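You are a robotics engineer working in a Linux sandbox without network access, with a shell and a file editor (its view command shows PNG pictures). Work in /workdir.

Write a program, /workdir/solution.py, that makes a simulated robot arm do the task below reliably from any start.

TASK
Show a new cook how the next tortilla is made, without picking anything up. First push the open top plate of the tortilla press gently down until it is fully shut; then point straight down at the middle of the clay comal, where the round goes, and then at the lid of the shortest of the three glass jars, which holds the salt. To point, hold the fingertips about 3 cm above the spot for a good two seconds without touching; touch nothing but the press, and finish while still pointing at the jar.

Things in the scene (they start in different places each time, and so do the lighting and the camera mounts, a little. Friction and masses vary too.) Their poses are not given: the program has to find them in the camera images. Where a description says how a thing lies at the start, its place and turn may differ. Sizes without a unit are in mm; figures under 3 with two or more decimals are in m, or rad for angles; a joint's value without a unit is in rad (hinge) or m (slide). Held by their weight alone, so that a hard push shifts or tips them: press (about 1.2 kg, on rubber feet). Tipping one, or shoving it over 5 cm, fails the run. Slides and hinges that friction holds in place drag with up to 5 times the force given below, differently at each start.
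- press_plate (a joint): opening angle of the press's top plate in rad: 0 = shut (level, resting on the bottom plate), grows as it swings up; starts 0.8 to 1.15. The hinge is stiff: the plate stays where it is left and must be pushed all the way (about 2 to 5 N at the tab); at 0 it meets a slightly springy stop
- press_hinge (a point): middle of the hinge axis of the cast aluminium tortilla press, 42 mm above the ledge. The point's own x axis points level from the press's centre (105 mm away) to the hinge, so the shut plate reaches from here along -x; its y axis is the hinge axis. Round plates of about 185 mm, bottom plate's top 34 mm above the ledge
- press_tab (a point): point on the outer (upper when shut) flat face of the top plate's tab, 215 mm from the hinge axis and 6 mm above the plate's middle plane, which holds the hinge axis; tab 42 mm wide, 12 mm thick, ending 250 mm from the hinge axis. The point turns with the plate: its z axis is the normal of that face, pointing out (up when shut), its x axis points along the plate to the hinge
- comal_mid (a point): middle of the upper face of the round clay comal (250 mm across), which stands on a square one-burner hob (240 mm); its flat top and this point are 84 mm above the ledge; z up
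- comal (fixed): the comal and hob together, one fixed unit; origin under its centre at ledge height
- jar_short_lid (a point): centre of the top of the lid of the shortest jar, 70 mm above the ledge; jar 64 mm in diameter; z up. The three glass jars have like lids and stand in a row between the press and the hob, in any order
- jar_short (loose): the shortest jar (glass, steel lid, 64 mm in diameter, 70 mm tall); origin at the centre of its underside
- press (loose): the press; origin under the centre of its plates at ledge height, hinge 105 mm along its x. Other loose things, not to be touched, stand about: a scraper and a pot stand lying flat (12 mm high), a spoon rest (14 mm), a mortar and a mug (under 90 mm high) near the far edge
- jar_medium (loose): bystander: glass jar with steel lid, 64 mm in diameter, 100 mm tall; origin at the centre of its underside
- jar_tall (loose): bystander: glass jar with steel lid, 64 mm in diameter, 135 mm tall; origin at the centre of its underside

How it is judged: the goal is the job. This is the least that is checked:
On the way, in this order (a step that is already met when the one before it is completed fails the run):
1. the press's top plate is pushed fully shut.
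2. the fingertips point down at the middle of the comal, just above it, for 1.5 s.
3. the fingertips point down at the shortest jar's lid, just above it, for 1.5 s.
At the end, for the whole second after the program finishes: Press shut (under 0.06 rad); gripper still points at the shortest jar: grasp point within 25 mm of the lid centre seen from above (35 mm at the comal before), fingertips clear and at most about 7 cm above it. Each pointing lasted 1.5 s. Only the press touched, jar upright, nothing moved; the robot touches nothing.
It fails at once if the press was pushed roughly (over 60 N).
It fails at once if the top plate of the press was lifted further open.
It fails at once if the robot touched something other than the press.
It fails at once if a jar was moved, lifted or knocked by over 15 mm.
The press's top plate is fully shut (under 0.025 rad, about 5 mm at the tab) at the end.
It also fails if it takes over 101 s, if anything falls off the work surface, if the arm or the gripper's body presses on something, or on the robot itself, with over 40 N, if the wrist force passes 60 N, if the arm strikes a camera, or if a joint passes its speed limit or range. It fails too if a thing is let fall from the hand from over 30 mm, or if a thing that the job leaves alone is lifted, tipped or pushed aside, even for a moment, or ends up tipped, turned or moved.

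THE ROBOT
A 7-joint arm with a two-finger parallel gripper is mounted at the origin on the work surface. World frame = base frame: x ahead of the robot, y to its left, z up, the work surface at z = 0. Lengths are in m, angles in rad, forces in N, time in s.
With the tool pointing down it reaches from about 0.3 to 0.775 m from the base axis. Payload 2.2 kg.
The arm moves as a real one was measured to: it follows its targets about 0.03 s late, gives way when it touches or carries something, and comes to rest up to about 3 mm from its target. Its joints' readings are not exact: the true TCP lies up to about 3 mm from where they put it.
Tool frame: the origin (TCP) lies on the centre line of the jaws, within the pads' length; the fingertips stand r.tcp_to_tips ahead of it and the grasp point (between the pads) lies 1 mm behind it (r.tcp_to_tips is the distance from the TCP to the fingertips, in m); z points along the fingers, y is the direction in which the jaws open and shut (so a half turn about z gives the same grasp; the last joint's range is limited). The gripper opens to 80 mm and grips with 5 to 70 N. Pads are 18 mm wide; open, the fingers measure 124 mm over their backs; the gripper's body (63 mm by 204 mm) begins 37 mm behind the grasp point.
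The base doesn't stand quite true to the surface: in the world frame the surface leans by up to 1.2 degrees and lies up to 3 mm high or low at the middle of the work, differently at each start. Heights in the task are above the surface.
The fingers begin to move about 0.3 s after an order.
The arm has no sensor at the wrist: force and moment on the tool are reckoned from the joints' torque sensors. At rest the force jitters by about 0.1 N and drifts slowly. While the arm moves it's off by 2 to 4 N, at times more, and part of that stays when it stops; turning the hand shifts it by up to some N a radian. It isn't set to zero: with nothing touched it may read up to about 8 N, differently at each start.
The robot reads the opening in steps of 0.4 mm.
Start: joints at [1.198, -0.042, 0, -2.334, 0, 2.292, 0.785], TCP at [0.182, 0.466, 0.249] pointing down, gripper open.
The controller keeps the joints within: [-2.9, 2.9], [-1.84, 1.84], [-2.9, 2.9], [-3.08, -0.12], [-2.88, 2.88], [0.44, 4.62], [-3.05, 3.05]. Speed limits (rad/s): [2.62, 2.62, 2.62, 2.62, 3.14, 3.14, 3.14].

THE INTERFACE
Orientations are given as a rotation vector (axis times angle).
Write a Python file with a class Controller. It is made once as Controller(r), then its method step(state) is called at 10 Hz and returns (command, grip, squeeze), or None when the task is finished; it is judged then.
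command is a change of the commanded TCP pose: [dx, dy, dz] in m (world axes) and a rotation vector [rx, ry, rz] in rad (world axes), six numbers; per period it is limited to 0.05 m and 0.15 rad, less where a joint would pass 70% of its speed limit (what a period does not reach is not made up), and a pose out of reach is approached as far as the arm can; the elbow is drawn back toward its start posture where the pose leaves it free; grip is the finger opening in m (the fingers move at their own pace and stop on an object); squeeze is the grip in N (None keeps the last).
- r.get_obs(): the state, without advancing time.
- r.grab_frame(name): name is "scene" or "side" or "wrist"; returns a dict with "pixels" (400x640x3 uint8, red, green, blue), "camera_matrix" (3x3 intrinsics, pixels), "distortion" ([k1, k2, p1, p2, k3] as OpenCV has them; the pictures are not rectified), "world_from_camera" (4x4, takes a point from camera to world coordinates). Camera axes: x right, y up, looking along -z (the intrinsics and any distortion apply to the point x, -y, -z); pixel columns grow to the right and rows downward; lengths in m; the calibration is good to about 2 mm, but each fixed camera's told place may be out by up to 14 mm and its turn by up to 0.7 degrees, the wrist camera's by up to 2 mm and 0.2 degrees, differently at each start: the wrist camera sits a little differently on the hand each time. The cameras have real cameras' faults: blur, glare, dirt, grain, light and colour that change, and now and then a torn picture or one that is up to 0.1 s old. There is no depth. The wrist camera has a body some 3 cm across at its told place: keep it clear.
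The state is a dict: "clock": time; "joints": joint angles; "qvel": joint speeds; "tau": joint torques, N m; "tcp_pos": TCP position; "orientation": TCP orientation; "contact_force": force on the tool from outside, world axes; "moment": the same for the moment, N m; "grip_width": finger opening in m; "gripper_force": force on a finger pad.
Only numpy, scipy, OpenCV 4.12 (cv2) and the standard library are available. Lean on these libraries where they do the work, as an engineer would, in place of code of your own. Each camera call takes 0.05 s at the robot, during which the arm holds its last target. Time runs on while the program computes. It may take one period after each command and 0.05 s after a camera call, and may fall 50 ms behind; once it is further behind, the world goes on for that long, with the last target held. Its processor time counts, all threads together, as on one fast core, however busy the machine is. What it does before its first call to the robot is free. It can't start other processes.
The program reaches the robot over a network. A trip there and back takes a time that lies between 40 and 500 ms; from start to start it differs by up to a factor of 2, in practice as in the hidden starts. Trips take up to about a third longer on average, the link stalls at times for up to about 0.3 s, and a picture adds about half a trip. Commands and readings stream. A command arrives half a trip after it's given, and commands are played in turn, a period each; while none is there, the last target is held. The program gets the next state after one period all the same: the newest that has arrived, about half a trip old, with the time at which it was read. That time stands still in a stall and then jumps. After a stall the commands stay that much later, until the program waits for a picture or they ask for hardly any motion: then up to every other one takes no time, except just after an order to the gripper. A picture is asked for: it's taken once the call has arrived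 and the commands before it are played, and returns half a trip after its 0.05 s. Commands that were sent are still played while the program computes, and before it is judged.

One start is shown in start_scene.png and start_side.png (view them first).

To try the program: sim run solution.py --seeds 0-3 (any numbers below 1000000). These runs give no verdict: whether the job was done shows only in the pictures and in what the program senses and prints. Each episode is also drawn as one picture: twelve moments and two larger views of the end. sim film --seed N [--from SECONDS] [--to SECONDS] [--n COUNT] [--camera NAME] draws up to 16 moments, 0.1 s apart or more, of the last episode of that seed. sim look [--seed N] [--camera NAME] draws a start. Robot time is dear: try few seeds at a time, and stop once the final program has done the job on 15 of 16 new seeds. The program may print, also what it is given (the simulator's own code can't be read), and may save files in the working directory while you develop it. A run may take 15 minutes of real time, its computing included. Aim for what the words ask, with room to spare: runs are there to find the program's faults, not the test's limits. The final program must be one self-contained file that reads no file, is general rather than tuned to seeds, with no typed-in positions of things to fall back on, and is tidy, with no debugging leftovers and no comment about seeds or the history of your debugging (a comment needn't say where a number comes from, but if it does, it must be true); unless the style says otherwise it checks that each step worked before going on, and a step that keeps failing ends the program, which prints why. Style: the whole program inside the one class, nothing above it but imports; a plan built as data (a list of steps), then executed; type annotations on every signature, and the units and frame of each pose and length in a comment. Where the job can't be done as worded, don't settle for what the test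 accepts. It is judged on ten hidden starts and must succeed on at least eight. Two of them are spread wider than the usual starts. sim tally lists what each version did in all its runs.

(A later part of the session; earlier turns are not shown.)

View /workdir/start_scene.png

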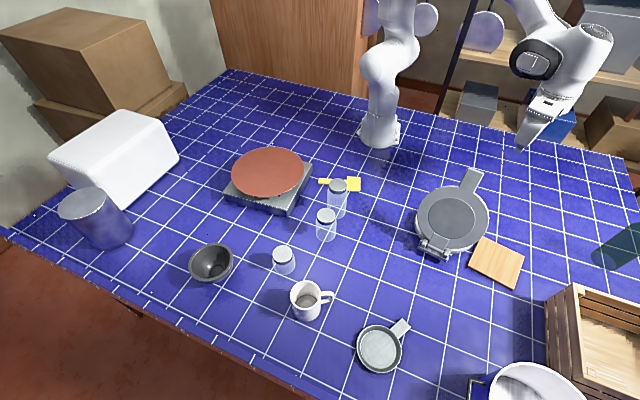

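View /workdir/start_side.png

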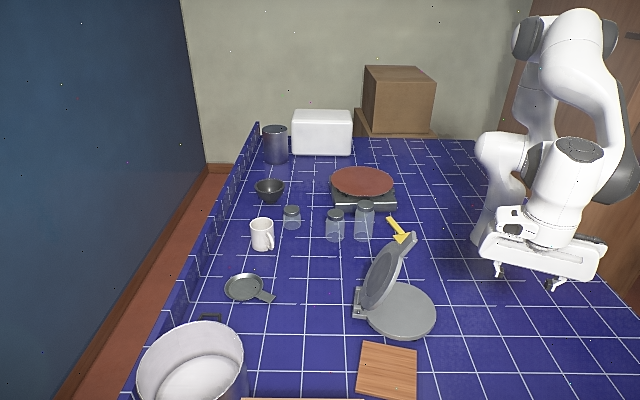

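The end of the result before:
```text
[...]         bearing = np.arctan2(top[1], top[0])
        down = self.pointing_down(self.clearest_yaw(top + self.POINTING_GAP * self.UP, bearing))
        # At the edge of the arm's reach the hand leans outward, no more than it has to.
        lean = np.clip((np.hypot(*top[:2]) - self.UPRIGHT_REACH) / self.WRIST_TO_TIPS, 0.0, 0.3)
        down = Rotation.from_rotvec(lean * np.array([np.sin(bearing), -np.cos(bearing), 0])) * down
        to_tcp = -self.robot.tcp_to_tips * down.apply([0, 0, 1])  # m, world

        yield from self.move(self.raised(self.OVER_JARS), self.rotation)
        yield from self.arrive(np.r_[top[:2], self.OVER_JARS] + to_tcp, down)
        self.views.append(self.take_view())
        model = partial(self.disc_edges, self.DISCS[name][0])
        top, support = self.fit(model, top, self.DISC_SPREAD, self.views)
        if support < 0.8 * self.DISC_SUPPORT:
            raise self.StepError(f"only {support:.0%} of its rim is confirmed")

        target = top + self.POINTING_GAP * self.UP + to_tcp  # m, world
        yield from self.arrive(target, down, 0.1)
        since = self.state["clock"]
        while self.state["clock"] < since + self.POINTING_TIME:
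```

```bash
cd /workdir; sim run solution.py --seeds 100-107 | tee f1.txt | grep -v "done: raise\|printed:\|done: find\|done: shut"
cat > ends.py <<'EOF'
import re,sys,cv2,numpy as np
P=re.findall(r'seed (\d+) drawn, picture: (\S+)',open(sys.argv[1]).read())
T=[]
for s,p in P:
    im=cv2.imread(p); end=im[675:]; strip=np.hstack([im[:225,:300],im[225:450,600:900],im[450:675,300:600],im[450:675,900:]])
    t=np.vstack([strip,end]); cv2.putText(t,s,(10,280),0,1.2,(0,0,255),3); T.append(cv2.resize(t,None,fx=.82,fy=.82,interpolation=cv2.INTER_AREA))
for k in range(0,len(T),4): cv2.imwrite(f'e{k//4}.png',np.vstack([np.hstack(T[k:k+2]),np.hstack(T[k+2:k+4])]))
EOF
python3 ends.py f1.txt
```

View /workdir/e0.png

View /workdir/e1.png

```text
seed 100: ran (54.32 s, 3.03 s of it while the program computed)
  peaks (forces smoothed over 0.04 s; joint_speed as a share of its limit): {'wrist_N': 15.6, 'joint_speed': 0.38}
     11.9 s  the top of the comal is at [0.574 0.275 0.078] m
     11.9 s  the top of the tall jar is at [ 0.572 -0.033  0.13 ] m
     11.9 s  the top of the medium jar is at [0.487 0.025 0.096] m
     11.9 s  the top of the short jar is at [0.611 0.053 0.064] m
     17.5 s  the press is at [ 0.507 -0.337 -0.004] m, 0.89 rad open
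     35.4 s  stop met with 14 N, +5 mm from where seen
     45.3 s  done: point at the comal
     52.8 s  done: point at the shortest jar
seed 101: ran (59.05 s, 2.95 s of it while the program computed)
  peaks (forces smoothed over 0.04 s; joint_speed as a share of its limit): {'wrist_N': 14.14, 'joint_speed': 0.39}
     12.9 s  the top of the comal is at [ 0.474 -0.215  0.079] m
     12.9 s  the top of the tall jar is at [0.422 0.021 0.127] m
     12.9 s  the top of the medium jar is at [ 0.721 -0.025  0.097] m
     12.9 s  the top of the short jar is at [0.527 0.013 0.064] m
     20.0 s  the press is at [ 0.569  0.168 -0.006] m, 0.87 rad open
     40.4 s  stop met with 14 N, +2 mm from where seen
     49.6 s  done: point at the comal
     57.4 s  done: point at the shortest jar
seed 102: ran (57.26 s, 2.84 s of it while the program computed)
  peaks (forces smoothed over 0.04 s; joint_speed as a share of its limit): {'wrist_N': 18.35, 'joint_speed': 0.31}
     12.9 s  the top of the comal is at [0.485 0.263 0.08 ] m
     12.9 s  the top of the tall jar is at [0.711 0.045 0.128] m
     12.9 s  the top of the medium jar is at [0.578 0.081 0.094] m
     12.9 s  the top of the short jar is at [ 0.562 -0.024  0.063] m
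     18.6 s  the press is at [ 0.457 -0.172 -0.008] m, 0.89 rad open
     38.2 s  stop met with 18 N, +4 mm from where seen
     47.4 s  done: point at the comal
     55.6 s  done: point at the shortest jar
seed 103: ran (56.58 s, 2.68 s of it while the program computed)
  peaks (forces smoothed over 0.04 s; joint_speed as a share of its limit): {'wrist_N': 13.8, 'joint_speed': 0.42}
     12.0 s  the top of the comal is at [ 0.391 -0.194  0.077] m
     12.0 s  the top of the tall jar is at [0.653 0.034 0.129] m
     12.0 s  the top of the medium jar is at [ 0.821 -0.09   0.095] m
     12.0 s  the top of the short jar is at [0.546 0.023 0.063] m
     19.4 s  the press is at [ 0.467  0.345 -0.005] m, 0.95 rad open
     37.9 s  stop met with 13 N, +1 mm from where seen
     47.4 s  done: point at the comal
     55.1 s  done: point at the shortest jar
seed 104: ran (53.28 s, 2.88 s of it while the program computed)
  peaks (forces smoothed over 0.04 s; joint_speed as a share of its limit): {'wrist_N': 13.45, 'joint_speed': 0.3}
     11.6 s  the top of the comal is at [0.609 0.211 0.081] m
     11.6 s  the top of the tall jar is at [0.427 0.03  0.133] m
     11.6 s  the top of the medium jar is at [ 0.542 -0.002  0.096] m
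     11.6 s  the top of the short jar is at [ 0.665 -0.044  0.064] m
     16.7 s  the press is at [ 0.495 -0.271 -0.006] m, 1.10 rad open
     35.4 s  stop met with 12 N, +4 mm from where seen
     44.5 s  done: point at the comal
     51.8 s  done: point at the shortest jar
seed 105: ran (58.99 s, 2.91 s of it while the program computed)
  peaks (forces smoothed over 0.04 s; joint_speed as a share of its limit): {'wrist_N': 17.6, 'joint_speed': 0.3}
     12.8 s  the top of the comal is at [0.426 0.331 0.083] m
     12.8 s  the top of the tall jar is at [0.438 0.004 0.136] m
     12.8 s  the top of the medium jar is at [0.569 0.012 0.099] m
     12.8 s  the top of the short jar is at [0.711 0.095 0.067] m
     18.7 s  the press is at [ 0.546 -0.145  0.   ] m, 0.91 rad open
     39.5 s  stop met with 17 N, +3 mm from where seen
     49.3 s  done: point at the comal
     57.4 s  done: point at the shortest jar
seed 106: ran (57.93 s, 2.89 s of it while the program computed)
  peaks (forces smoothed over 0.04 s; joint_speed as a share of its limit): {'wrist_N': 16.84, 'joint_speed': 0.4}
     12.5 s  the top of the comal is at [ 0.682 -0.228  0.078] m
     12.5 s  the top of the tall jar is at [ 0.666 -0.013  0.133] m
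     12.5 s  the top of the medium jar is at [0.582 0.037 0.097] m
     12.5 s  the top of the short jar is at [ 0.473 -0.043  0.064] m
     19.9 s  the press is at [0.49  0.297 0.001] m, 0.80 rad open
     38.9 s  stop met with 16 N, -0 mm from where seen
     48.6 s  done: point at the comal
     56.4 s  done: point at the shortest jar
seed 107: ran (55.05 s, 2.82 s of it while the program computed)
  peaks (forces smoothed over 0.04 s; joint_speed as a share of its limit): {'wrist_N': 15.54, 'joint_speed': 0.31}
     12.4 s  the top of the comal is at [0.464 0.158 0.08 ] m
     12.4 s  the top of the tall jar is at [ 0.629 -0.02   0.13 ] m
     12.4 s  the top of the medium jar is at [0.682 0.067 0.094] m
     12.4 s  the top of the short jar is at [ 0.534 -0.015  0.066] m
     17.7 s  the press is at [ 0.465 -0.272 -0.002] m, 1.09 rad open
     37.3 s  stop met with 17 N, +4 mm from where seen
     46.1 s  done: point at the comal
     53.5 s  done: point at the shortest jar
seed 100 drawn, picture: /workdir/pics/film_26_100.png
seed 101 drawn, picture: /workdir/pics/film_26_101.png
seed 102 drawn, picture: /workdir/pics/film_26_102.png
seed 103 drawn, picture: /workdir/pics/film_26_103.png
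seed 104 drawn, picture: /workdir/pics/film_26_104.png
seed 105 drawn, picture: /workdir/pics/film_26_105.png
seed 106 drawn, picture: /workdir/pics/film_26_106.png
seed 107 drawn, picture: /workdir/pics/film_26_107.png
8 run
```

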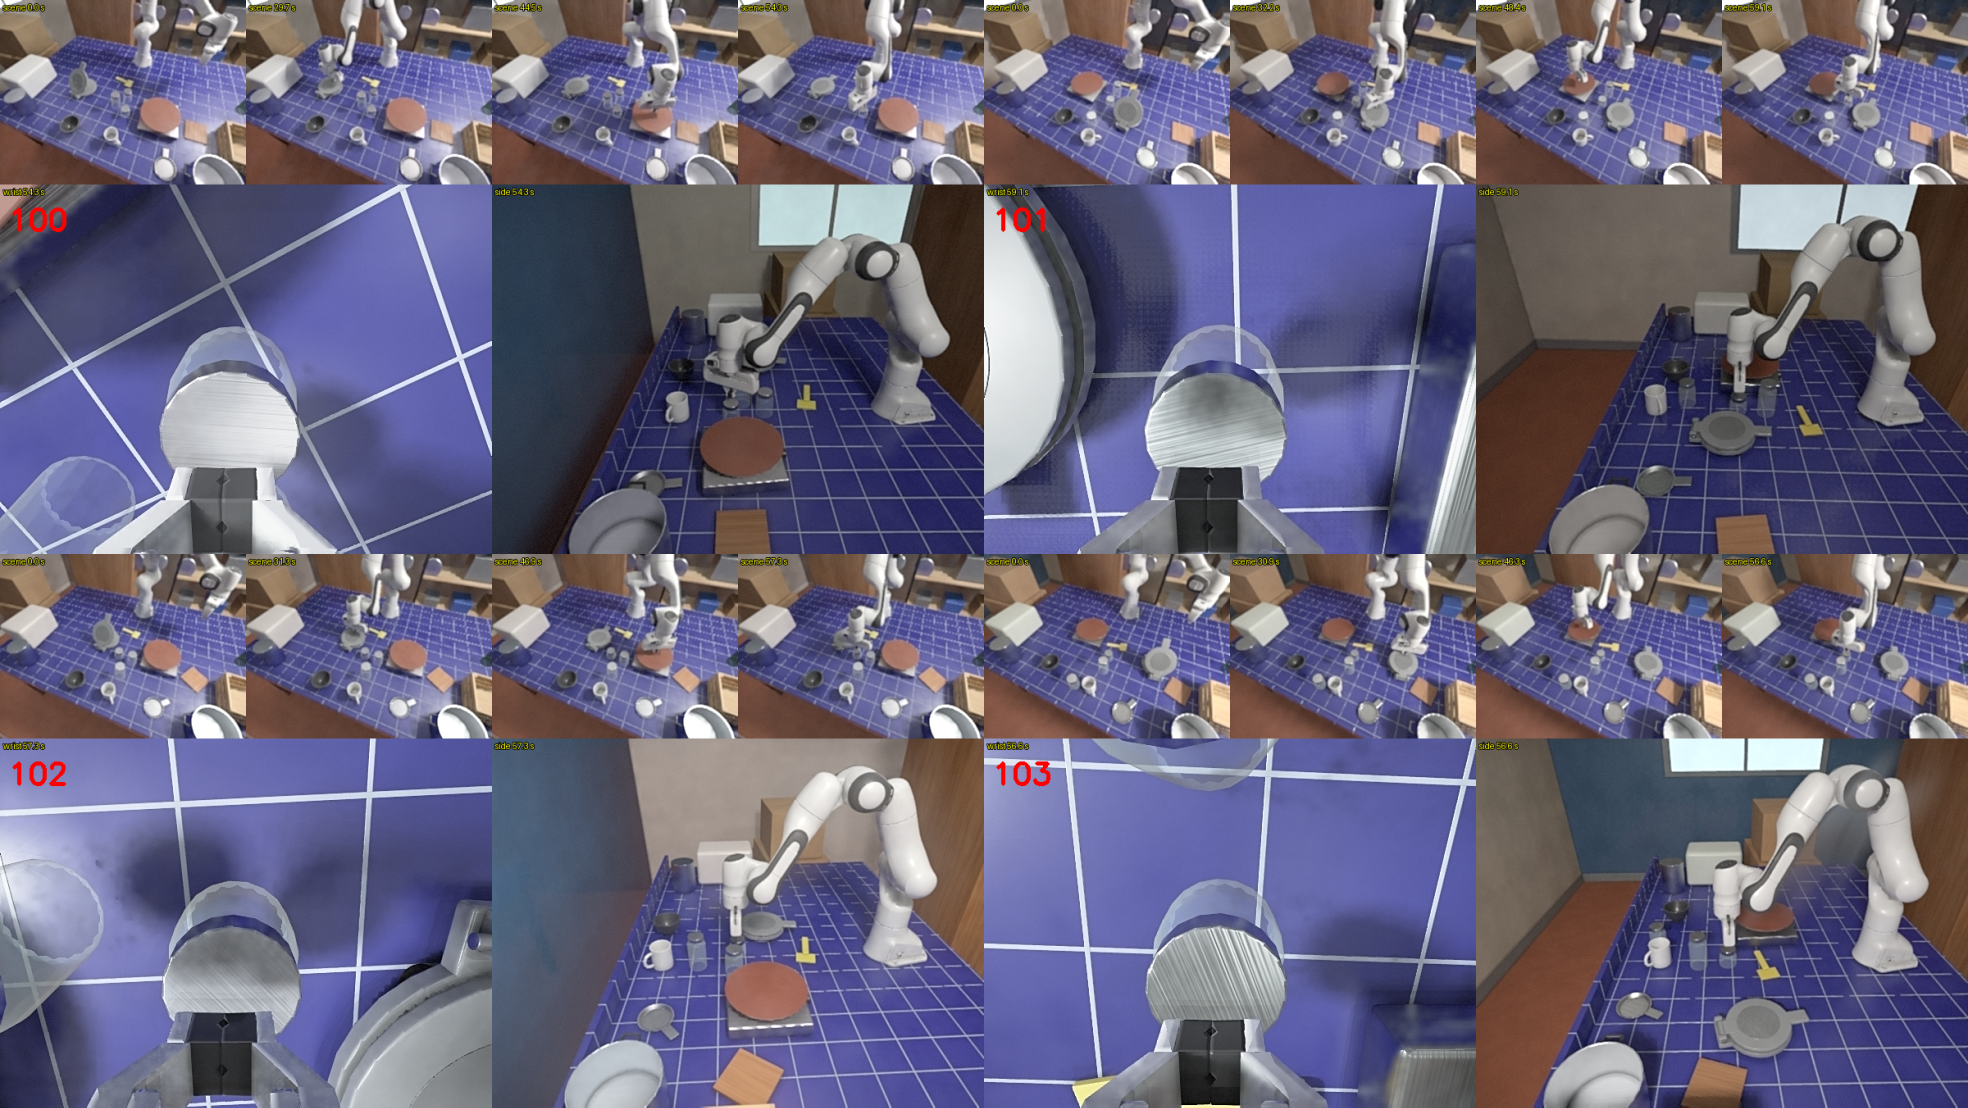

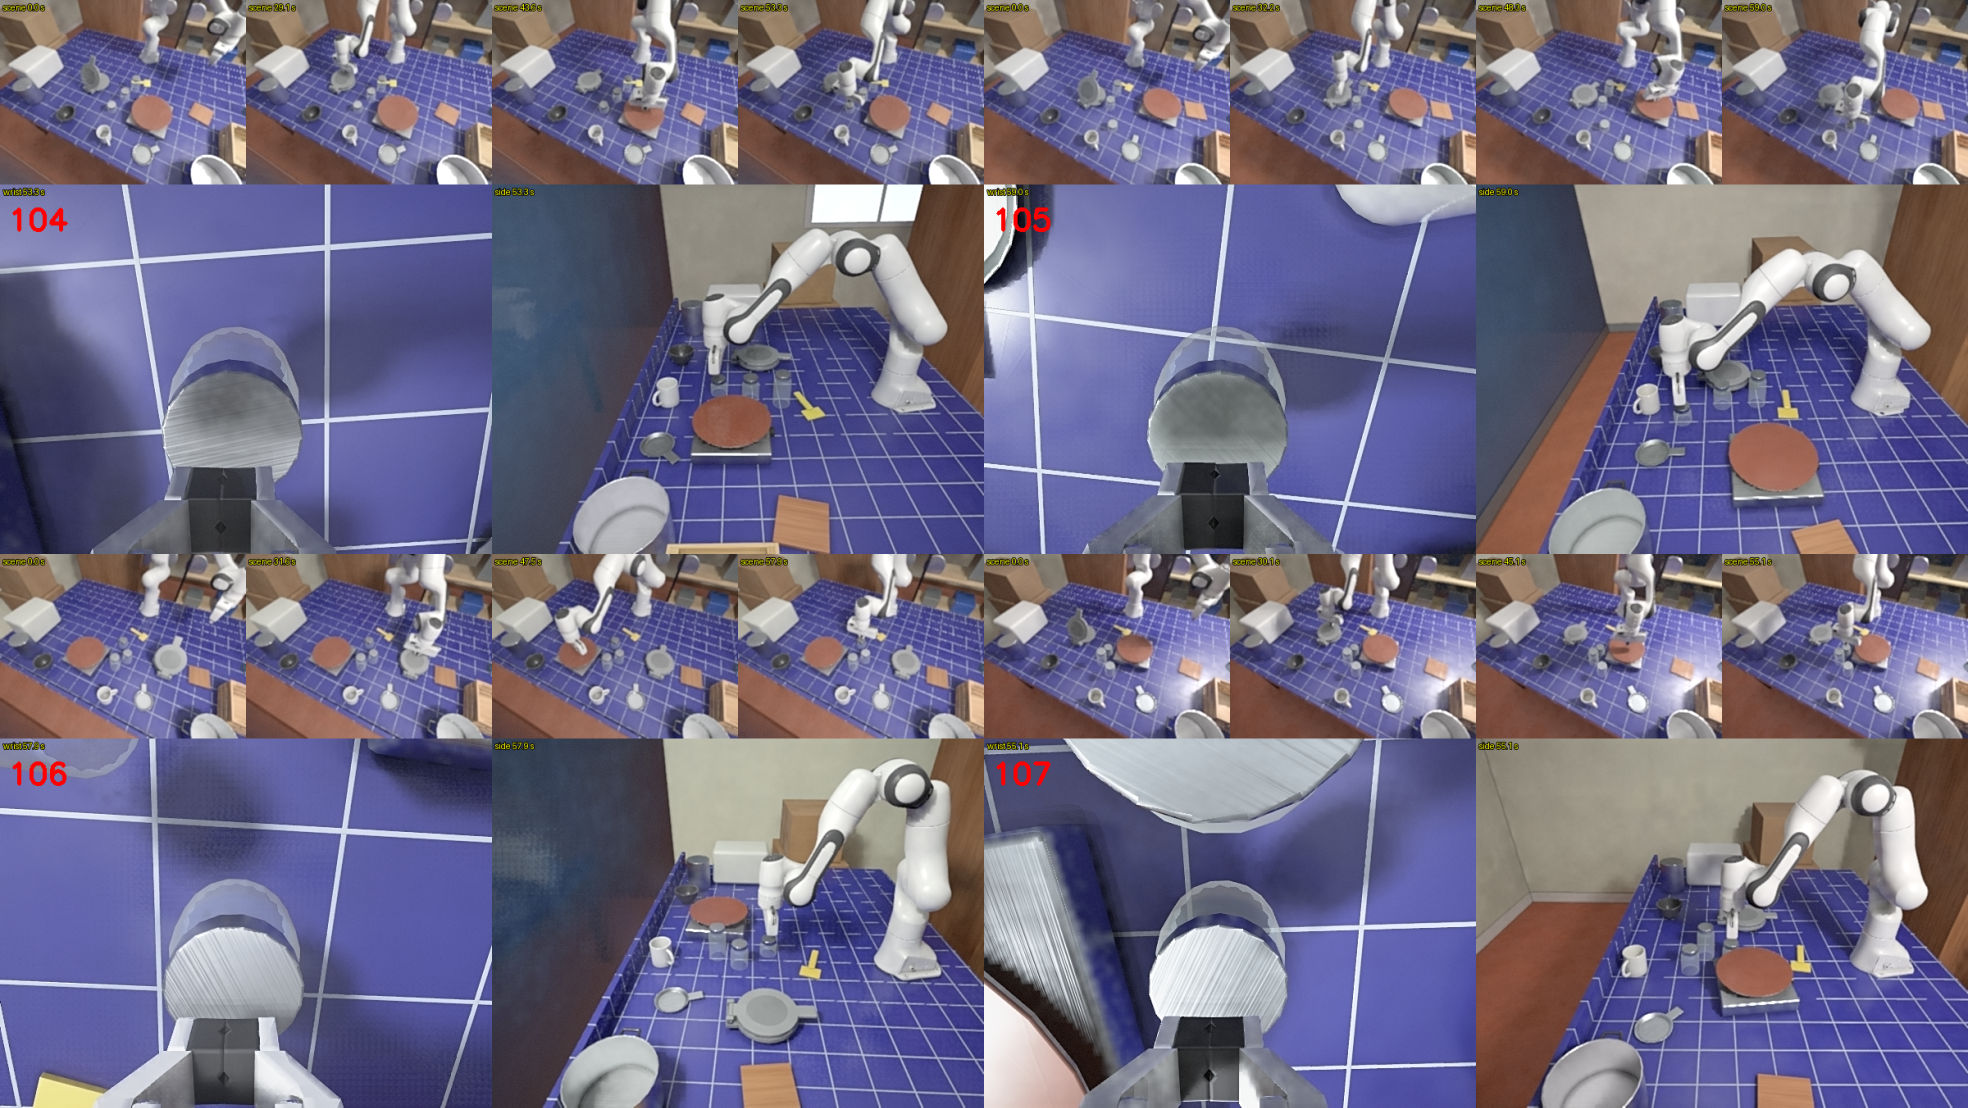

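```bash
cd /workdir; sim run solution.py --seeds 5000-5007 | tee f2.txt | grep -v "done: raise\|printed:\|done: find\|done: shut\|drawn"; python3 ends.py f2.txt; sim tally
```

View /workdir/e0.png

View /workdir/e1.png

```text
seed 5000: ran (59.86 s, 2.87 s of it while the program computed)
  peaks (forces smoothed over 0.04 s; joint_speed as a share of its limit): {'wrist_N': 15.62, 'joint_speed': 0.43}
     12.6 s  the top of the comal is at [ 0.507 -0.265  0.078] m
     12.6 s  the top of the tall jar is at [ 0.482 -0.01   0.129] m
     12.6 s  the top of the medium jar is at [ 0.709 -0.036  0.095] m
     12.6 s  the top of the short jar is at [ 0.603 -0.009  0.065] m
     20.3 s  the press is at [ 0.513  0.373 -0.004] m, 1.04 rad open
     40.5 s  stop met with 15 N, +3 mm from where seen
     50.4 s  done: point at the comal
     58.3 s  done: point at the shortest jar
seed 5001: ran (59.61 s, 2.78 s of it while the program computed)
  peaks (forces smoothed over 0.04 s; joint_speed as a share of its limit): {'wrist_N': 19.53, 'joint_speed': 0.3}
     12.9 s  the top of the comal is at [ 0.395 -0.243  0.075] m
     12.9 s  the top of the tall jar is at [ 0.423 -0.023  0.13 ] m
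     12.9 s  the top of the medium jar is at [0.782 0.044 0.095] m
     12.9 s  the top of the short jar is at [0.676 0.03  0.065] m
     19.8 s  the press is at [ 0.442  0.171 -0.003] m, 1.10 rad open
     40.1 s  stop met with 18 N, +4 mm from where seen
     49.4 s  done: point at the comal
     58.0 s  done: point at the shortest jar
seed 5002: ran (58.36 s, 2.88 s of it while the program computed)
  peaks (forces smoothed over 0.04 s; joint_speed as a share of its limit): {'wrist_N': 19.19, 'joint_speed': 0.3}
     12.5 s  the top of the comal is at [0.406 0.247 0.082] m
     12.5 s  the top of the tall jar is at [0.59  0.045 0.132] m
     12.5 s  the top of the medium jar is at [0.698 0.016 0.096] m
     12.5 s  the top of the short jar is at [ 0.435 -0.1    0.065] m
     18.2 s  the press is at [ 0.56  -0.202 -0.006] m, 1.15 rad open
     39.7 s  stop met with 17 N, +4 mm from where seen
     48.7 s  done: point at the comal
     56.8 s  done: point at the shortest jar
seed 5003: ran (53.78 s, 2.7 s of it while the program computed)
  peaks (forces smoothed over 0.04 s; joint_speed as a share of its limit): {'wrist_N': 18.9, 'joint_speed': 0.29}
     11.9 s  the top of the comal is at [0.441 0.255 0.078] m
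     11.9 s  the top of the tall jar is at [0.656 0.012 0.129] m
     11.9 s  the top of the medium jar is at [ 0.594 -0.059  0.095] m
     11.9 s  the top of the short jar is at [0.562 0.04  0.064] m
     17.3 s  the press is at [ 0.452 -0.197 -0.005] m, 1.03 rad open
     35.9 s  stop met with 18 N, +5 mm from where seen
     44.7 s  done: point at the comal
     52.1 s  done: point at the shortest jar
seed 5004: ran (55.58 s, 2.8 s of it while the program computed)
  peaks (forces smoothed over 0.04 s; joint_speed as a share of its limit): {'wrist_N': 15.9, 'joint_speed': 0.35}
     11.8 s  the top of the comal is at [ 0.456 -0.269  0.077] m
     11.8 s  the top of the tall jar is at [0.644 0.008 0.13 ] m
     11.8 s  the top of the medium jar is at [0.542 0.018 0.094] m
     11.8 s  the top of the short jar is at [ 0.481 -0.07   0.063] m
     18.9 s  the press is at [ 0.405  0.3   -0.006] m, 0.95 rad open
     37.3 s  stop met with 16 N, +1 mm from where seen
     46.7 s  done: point at the comal
     54.1 s  done: point at the shortest jar
seed 5005: ran (56.54 s, 3.01 s of it while the program computed)
  peaks (forces smoothed over 0.04 s; joint_speed as a share of its limit): {'wrist_N': 13.33, 'joint_speed': 0.36}
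     12.3 s  the top of the comal is at [ 0.466 -0.178  0.084] m
     12.3 s  the top of the tall jar is at [0.444 0.024 0.134] m
     12.3 s  the top of the medium jar is at [ 0.595 -0.005  0.097] m
     12.3 s  the top of the short jar is at [ 0.725 -0.033  0.065] m
     19.2 s  the press is at [ 0.564  0.184 -0.004] m, 1.13 rad open
     38.5 s  stop met with 12 N, +4 mm from where seen
     47.1 s  done: point at the comal
     54.8 s  done: point at the shortest jar
seed 5006: ran (53.33 s, 2.85 s of it while the program computed)
  peaks (forces smoothed over 0.04 s; joint_speed as a share of its limit): {'wrist_N': 13.18, 'joint_speed': 0.29}
     11.9 s  the top of the comal is at [0.412 0.299 0.074] m
     11.9 s  the top of the tall jar is at [0.461 0.001 0.127] m
     11.9 s  the top of the medium jar is at [0.687 0.038 0.095] m
     11.9 s  the top of the short jar is at [0.572 0.073 0.063] m
     17.3 s  the press is at [ 0.468 -0.191 -0.006] m, 0.83 rad open
     35.1 s  stop met with 13 N, +1 mm from where seen
     44.0 s  done: point at the comal
     51.7 s  done: point at the shortest jar
seed 5007: ran (63.85 s, 3.08 s of it while the program computed)
  peaks (forces smoothed over 0.04 s; joint_speed as a share of its limit): {'wrist_N': 19.23, 'joint_speed': 0.38}
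     13.0 s  the top of the comal is at [ 0.475 -0.347  0.082] m
     13.0 s  the top of the tall jar is at [0.703 0.014 0.131] m
     13.0 s  the top of the medium jar is at [0.432 0.085 0.097] m
     13.0 s  the top of the short jar is at [ 0.551 -0.026  0.066] m
     20.8 s  the press is at [ 0.438  0.265 -0.004] m, 1.13 rad open
     43.6 s  stop met with 18 N, +3 mm from where seen
     53.9 s  done: point at the comal
     62.2 s  done: point at the shortest jar
8 run
version 1, probe.py: 1 runs, on seeds 0; peak wrist force 2 N, highest fall 0 mm, largest shift of a thing to be left alone 0 mm
version 2, probe.py: 8 runs, on seeds 0-7; peak wrist force 5 N, highest fall 0 mm, largest shift of a thing to be left alone 0 mm
version 3, dev.py: 3 runs, on seeds 0-2; peak wrist force 24 N, highest fall 0 mm, largest shift of a thing to be left alone 0 mm
version 4, dev.py: 5 runs, on seeds 3-7; peak wrist force 17 N, highest fall 0 mm, largest shift of a thing to be left alone 0 mm
version 5, dev2.py: 1 runs, on seeds 1; peak wrist force 22 N, highest fall 0 mm, largest shift of a thing to be left alone 0 mm
version 6, solution.py as it stands: 16 runs, on seeds 100-107,5000-5007; peak wrist force 20 N, highest fall 0 mm, largest shift of a thing to be left alone 0 mm
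```

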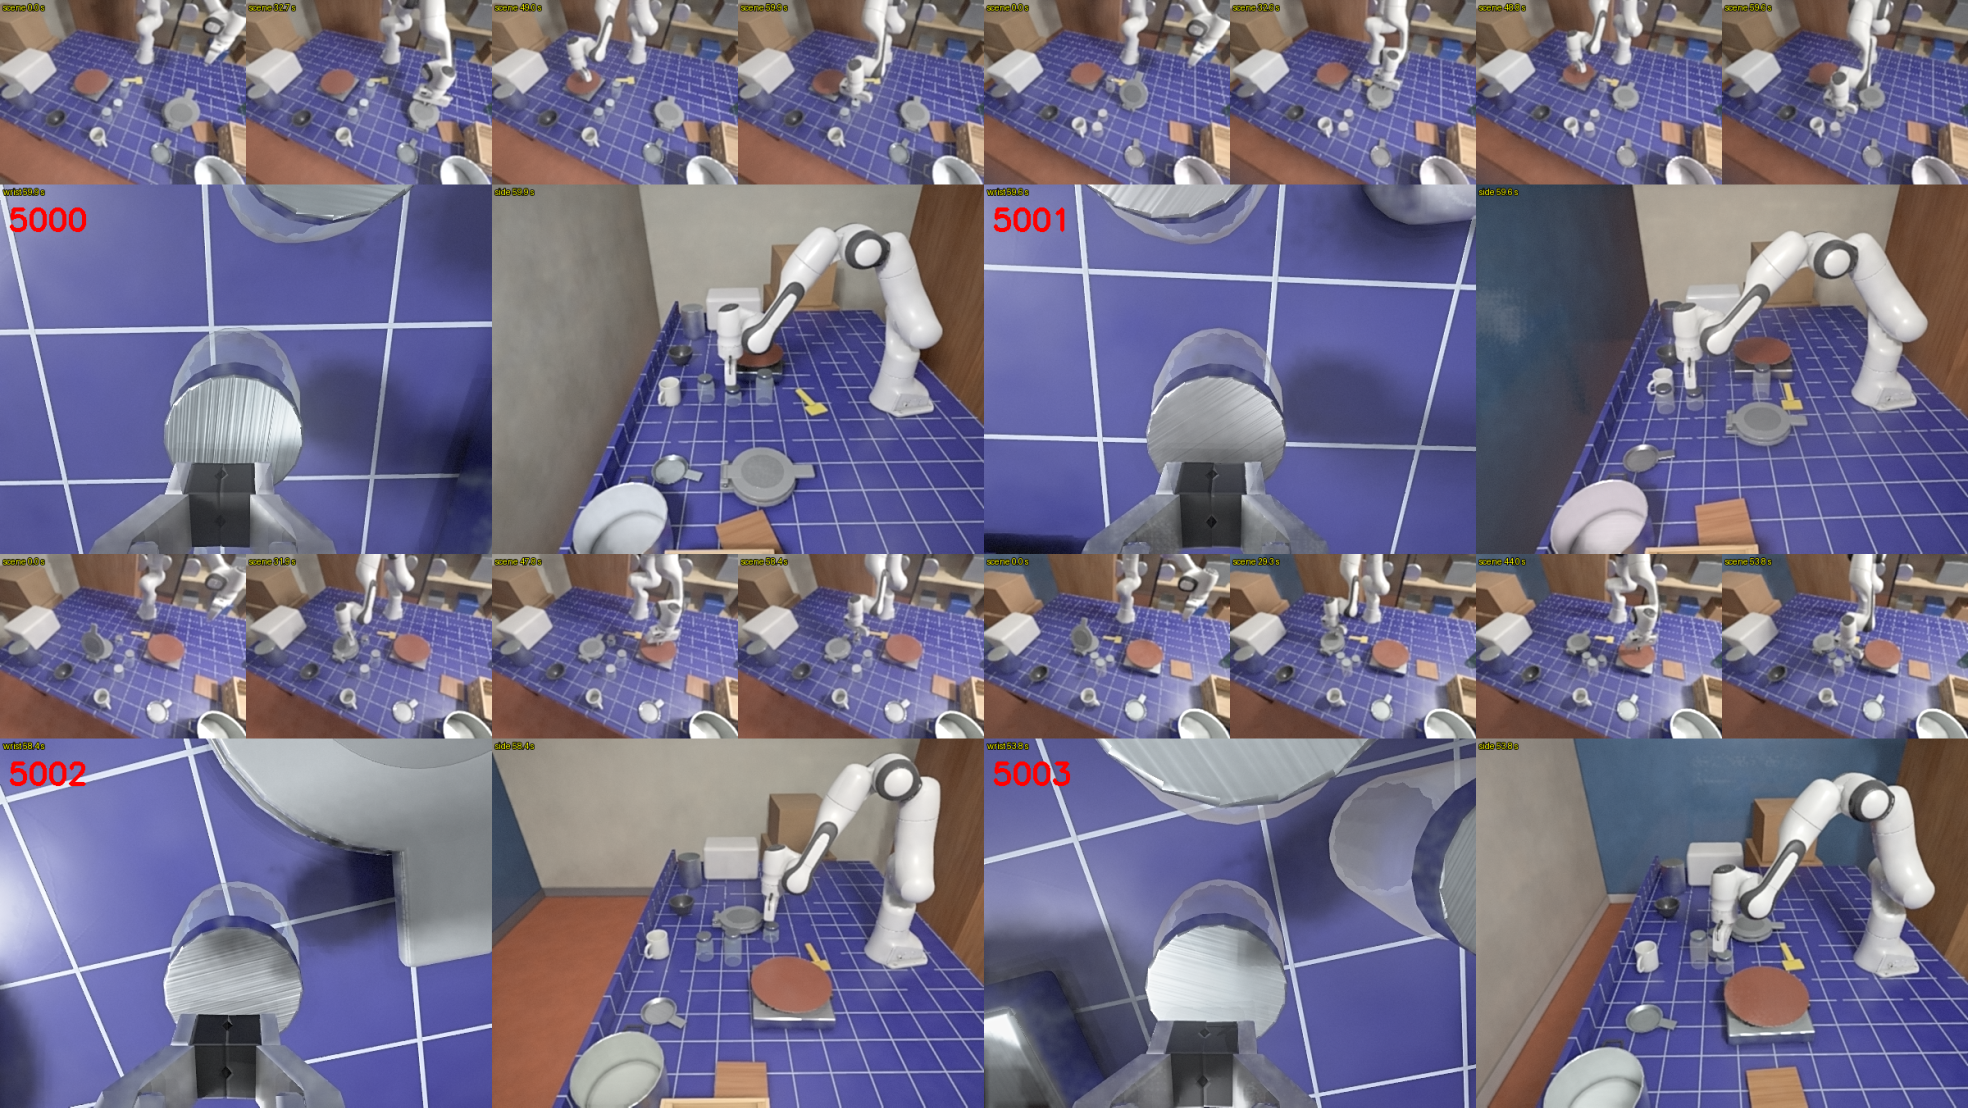

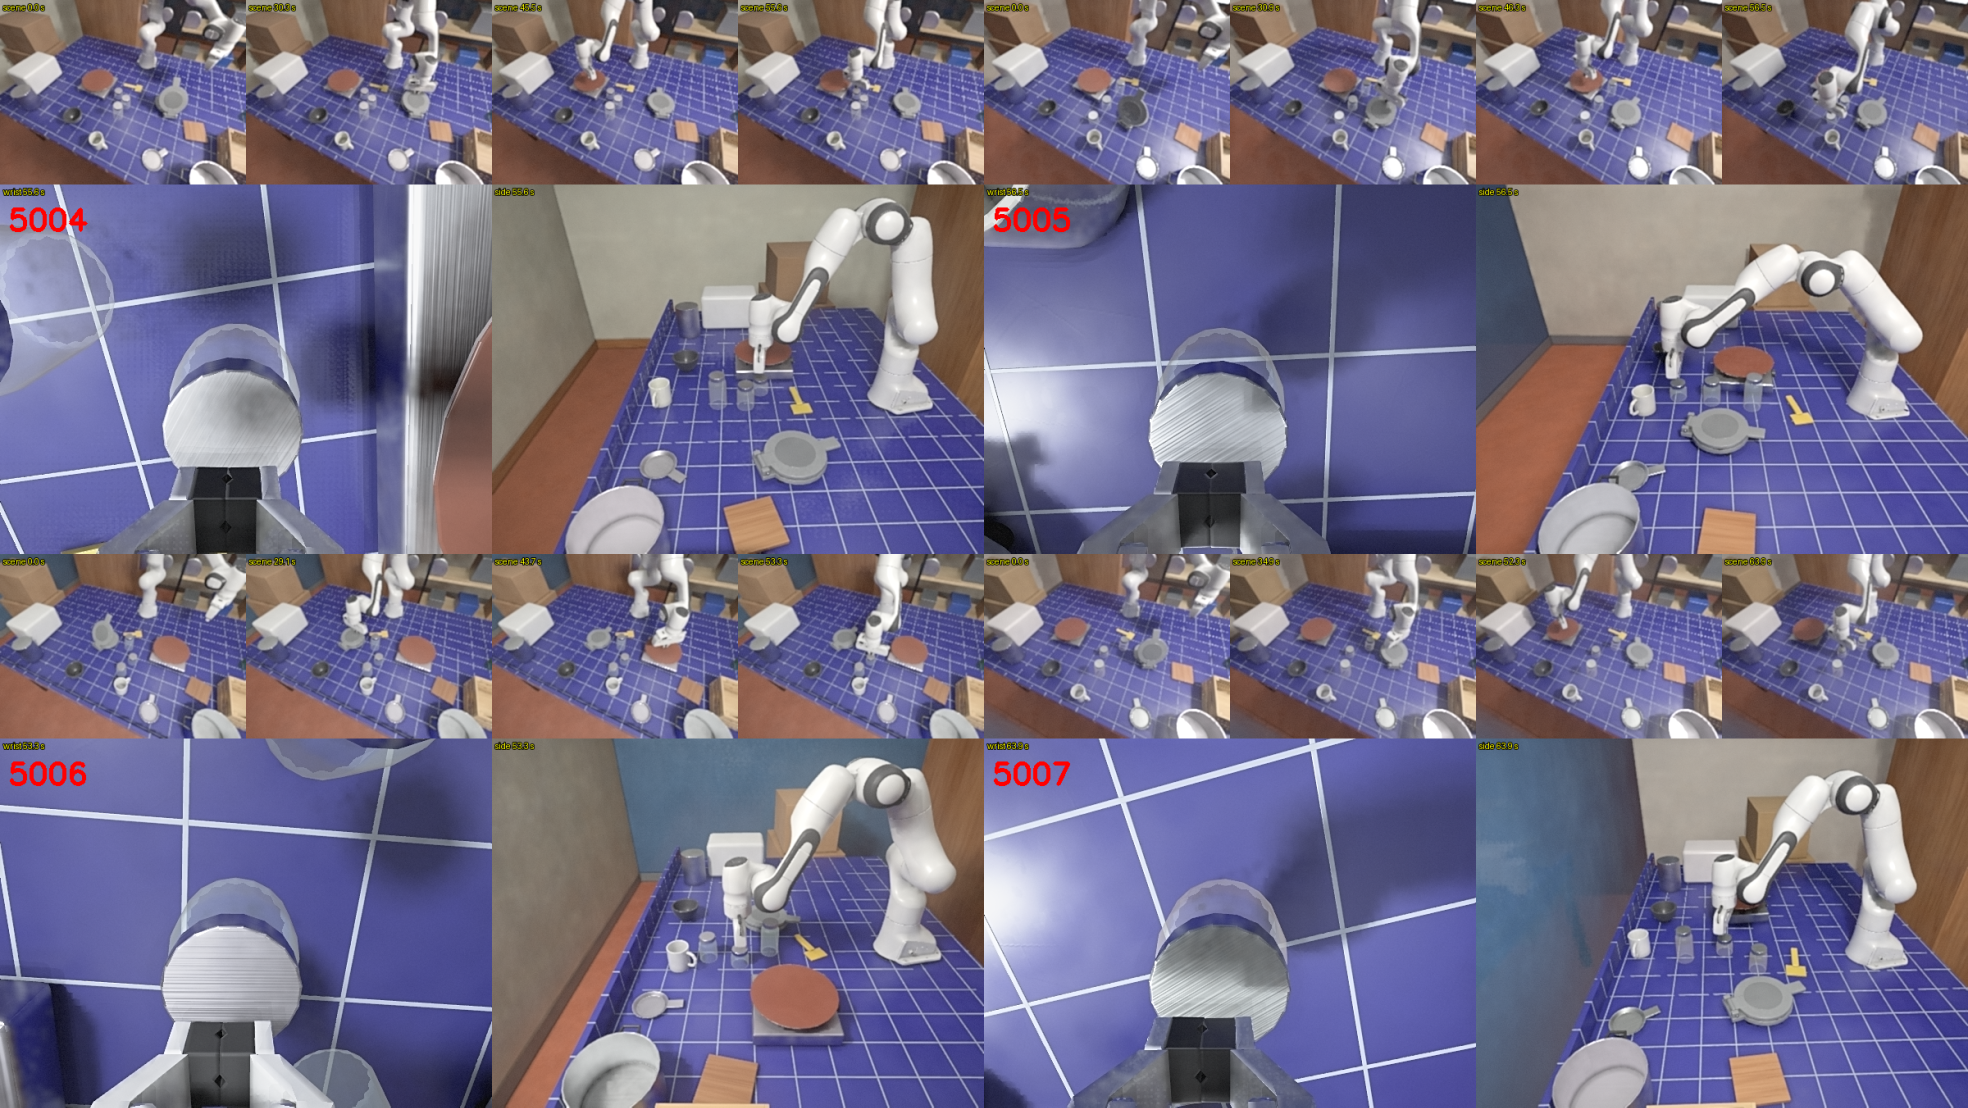

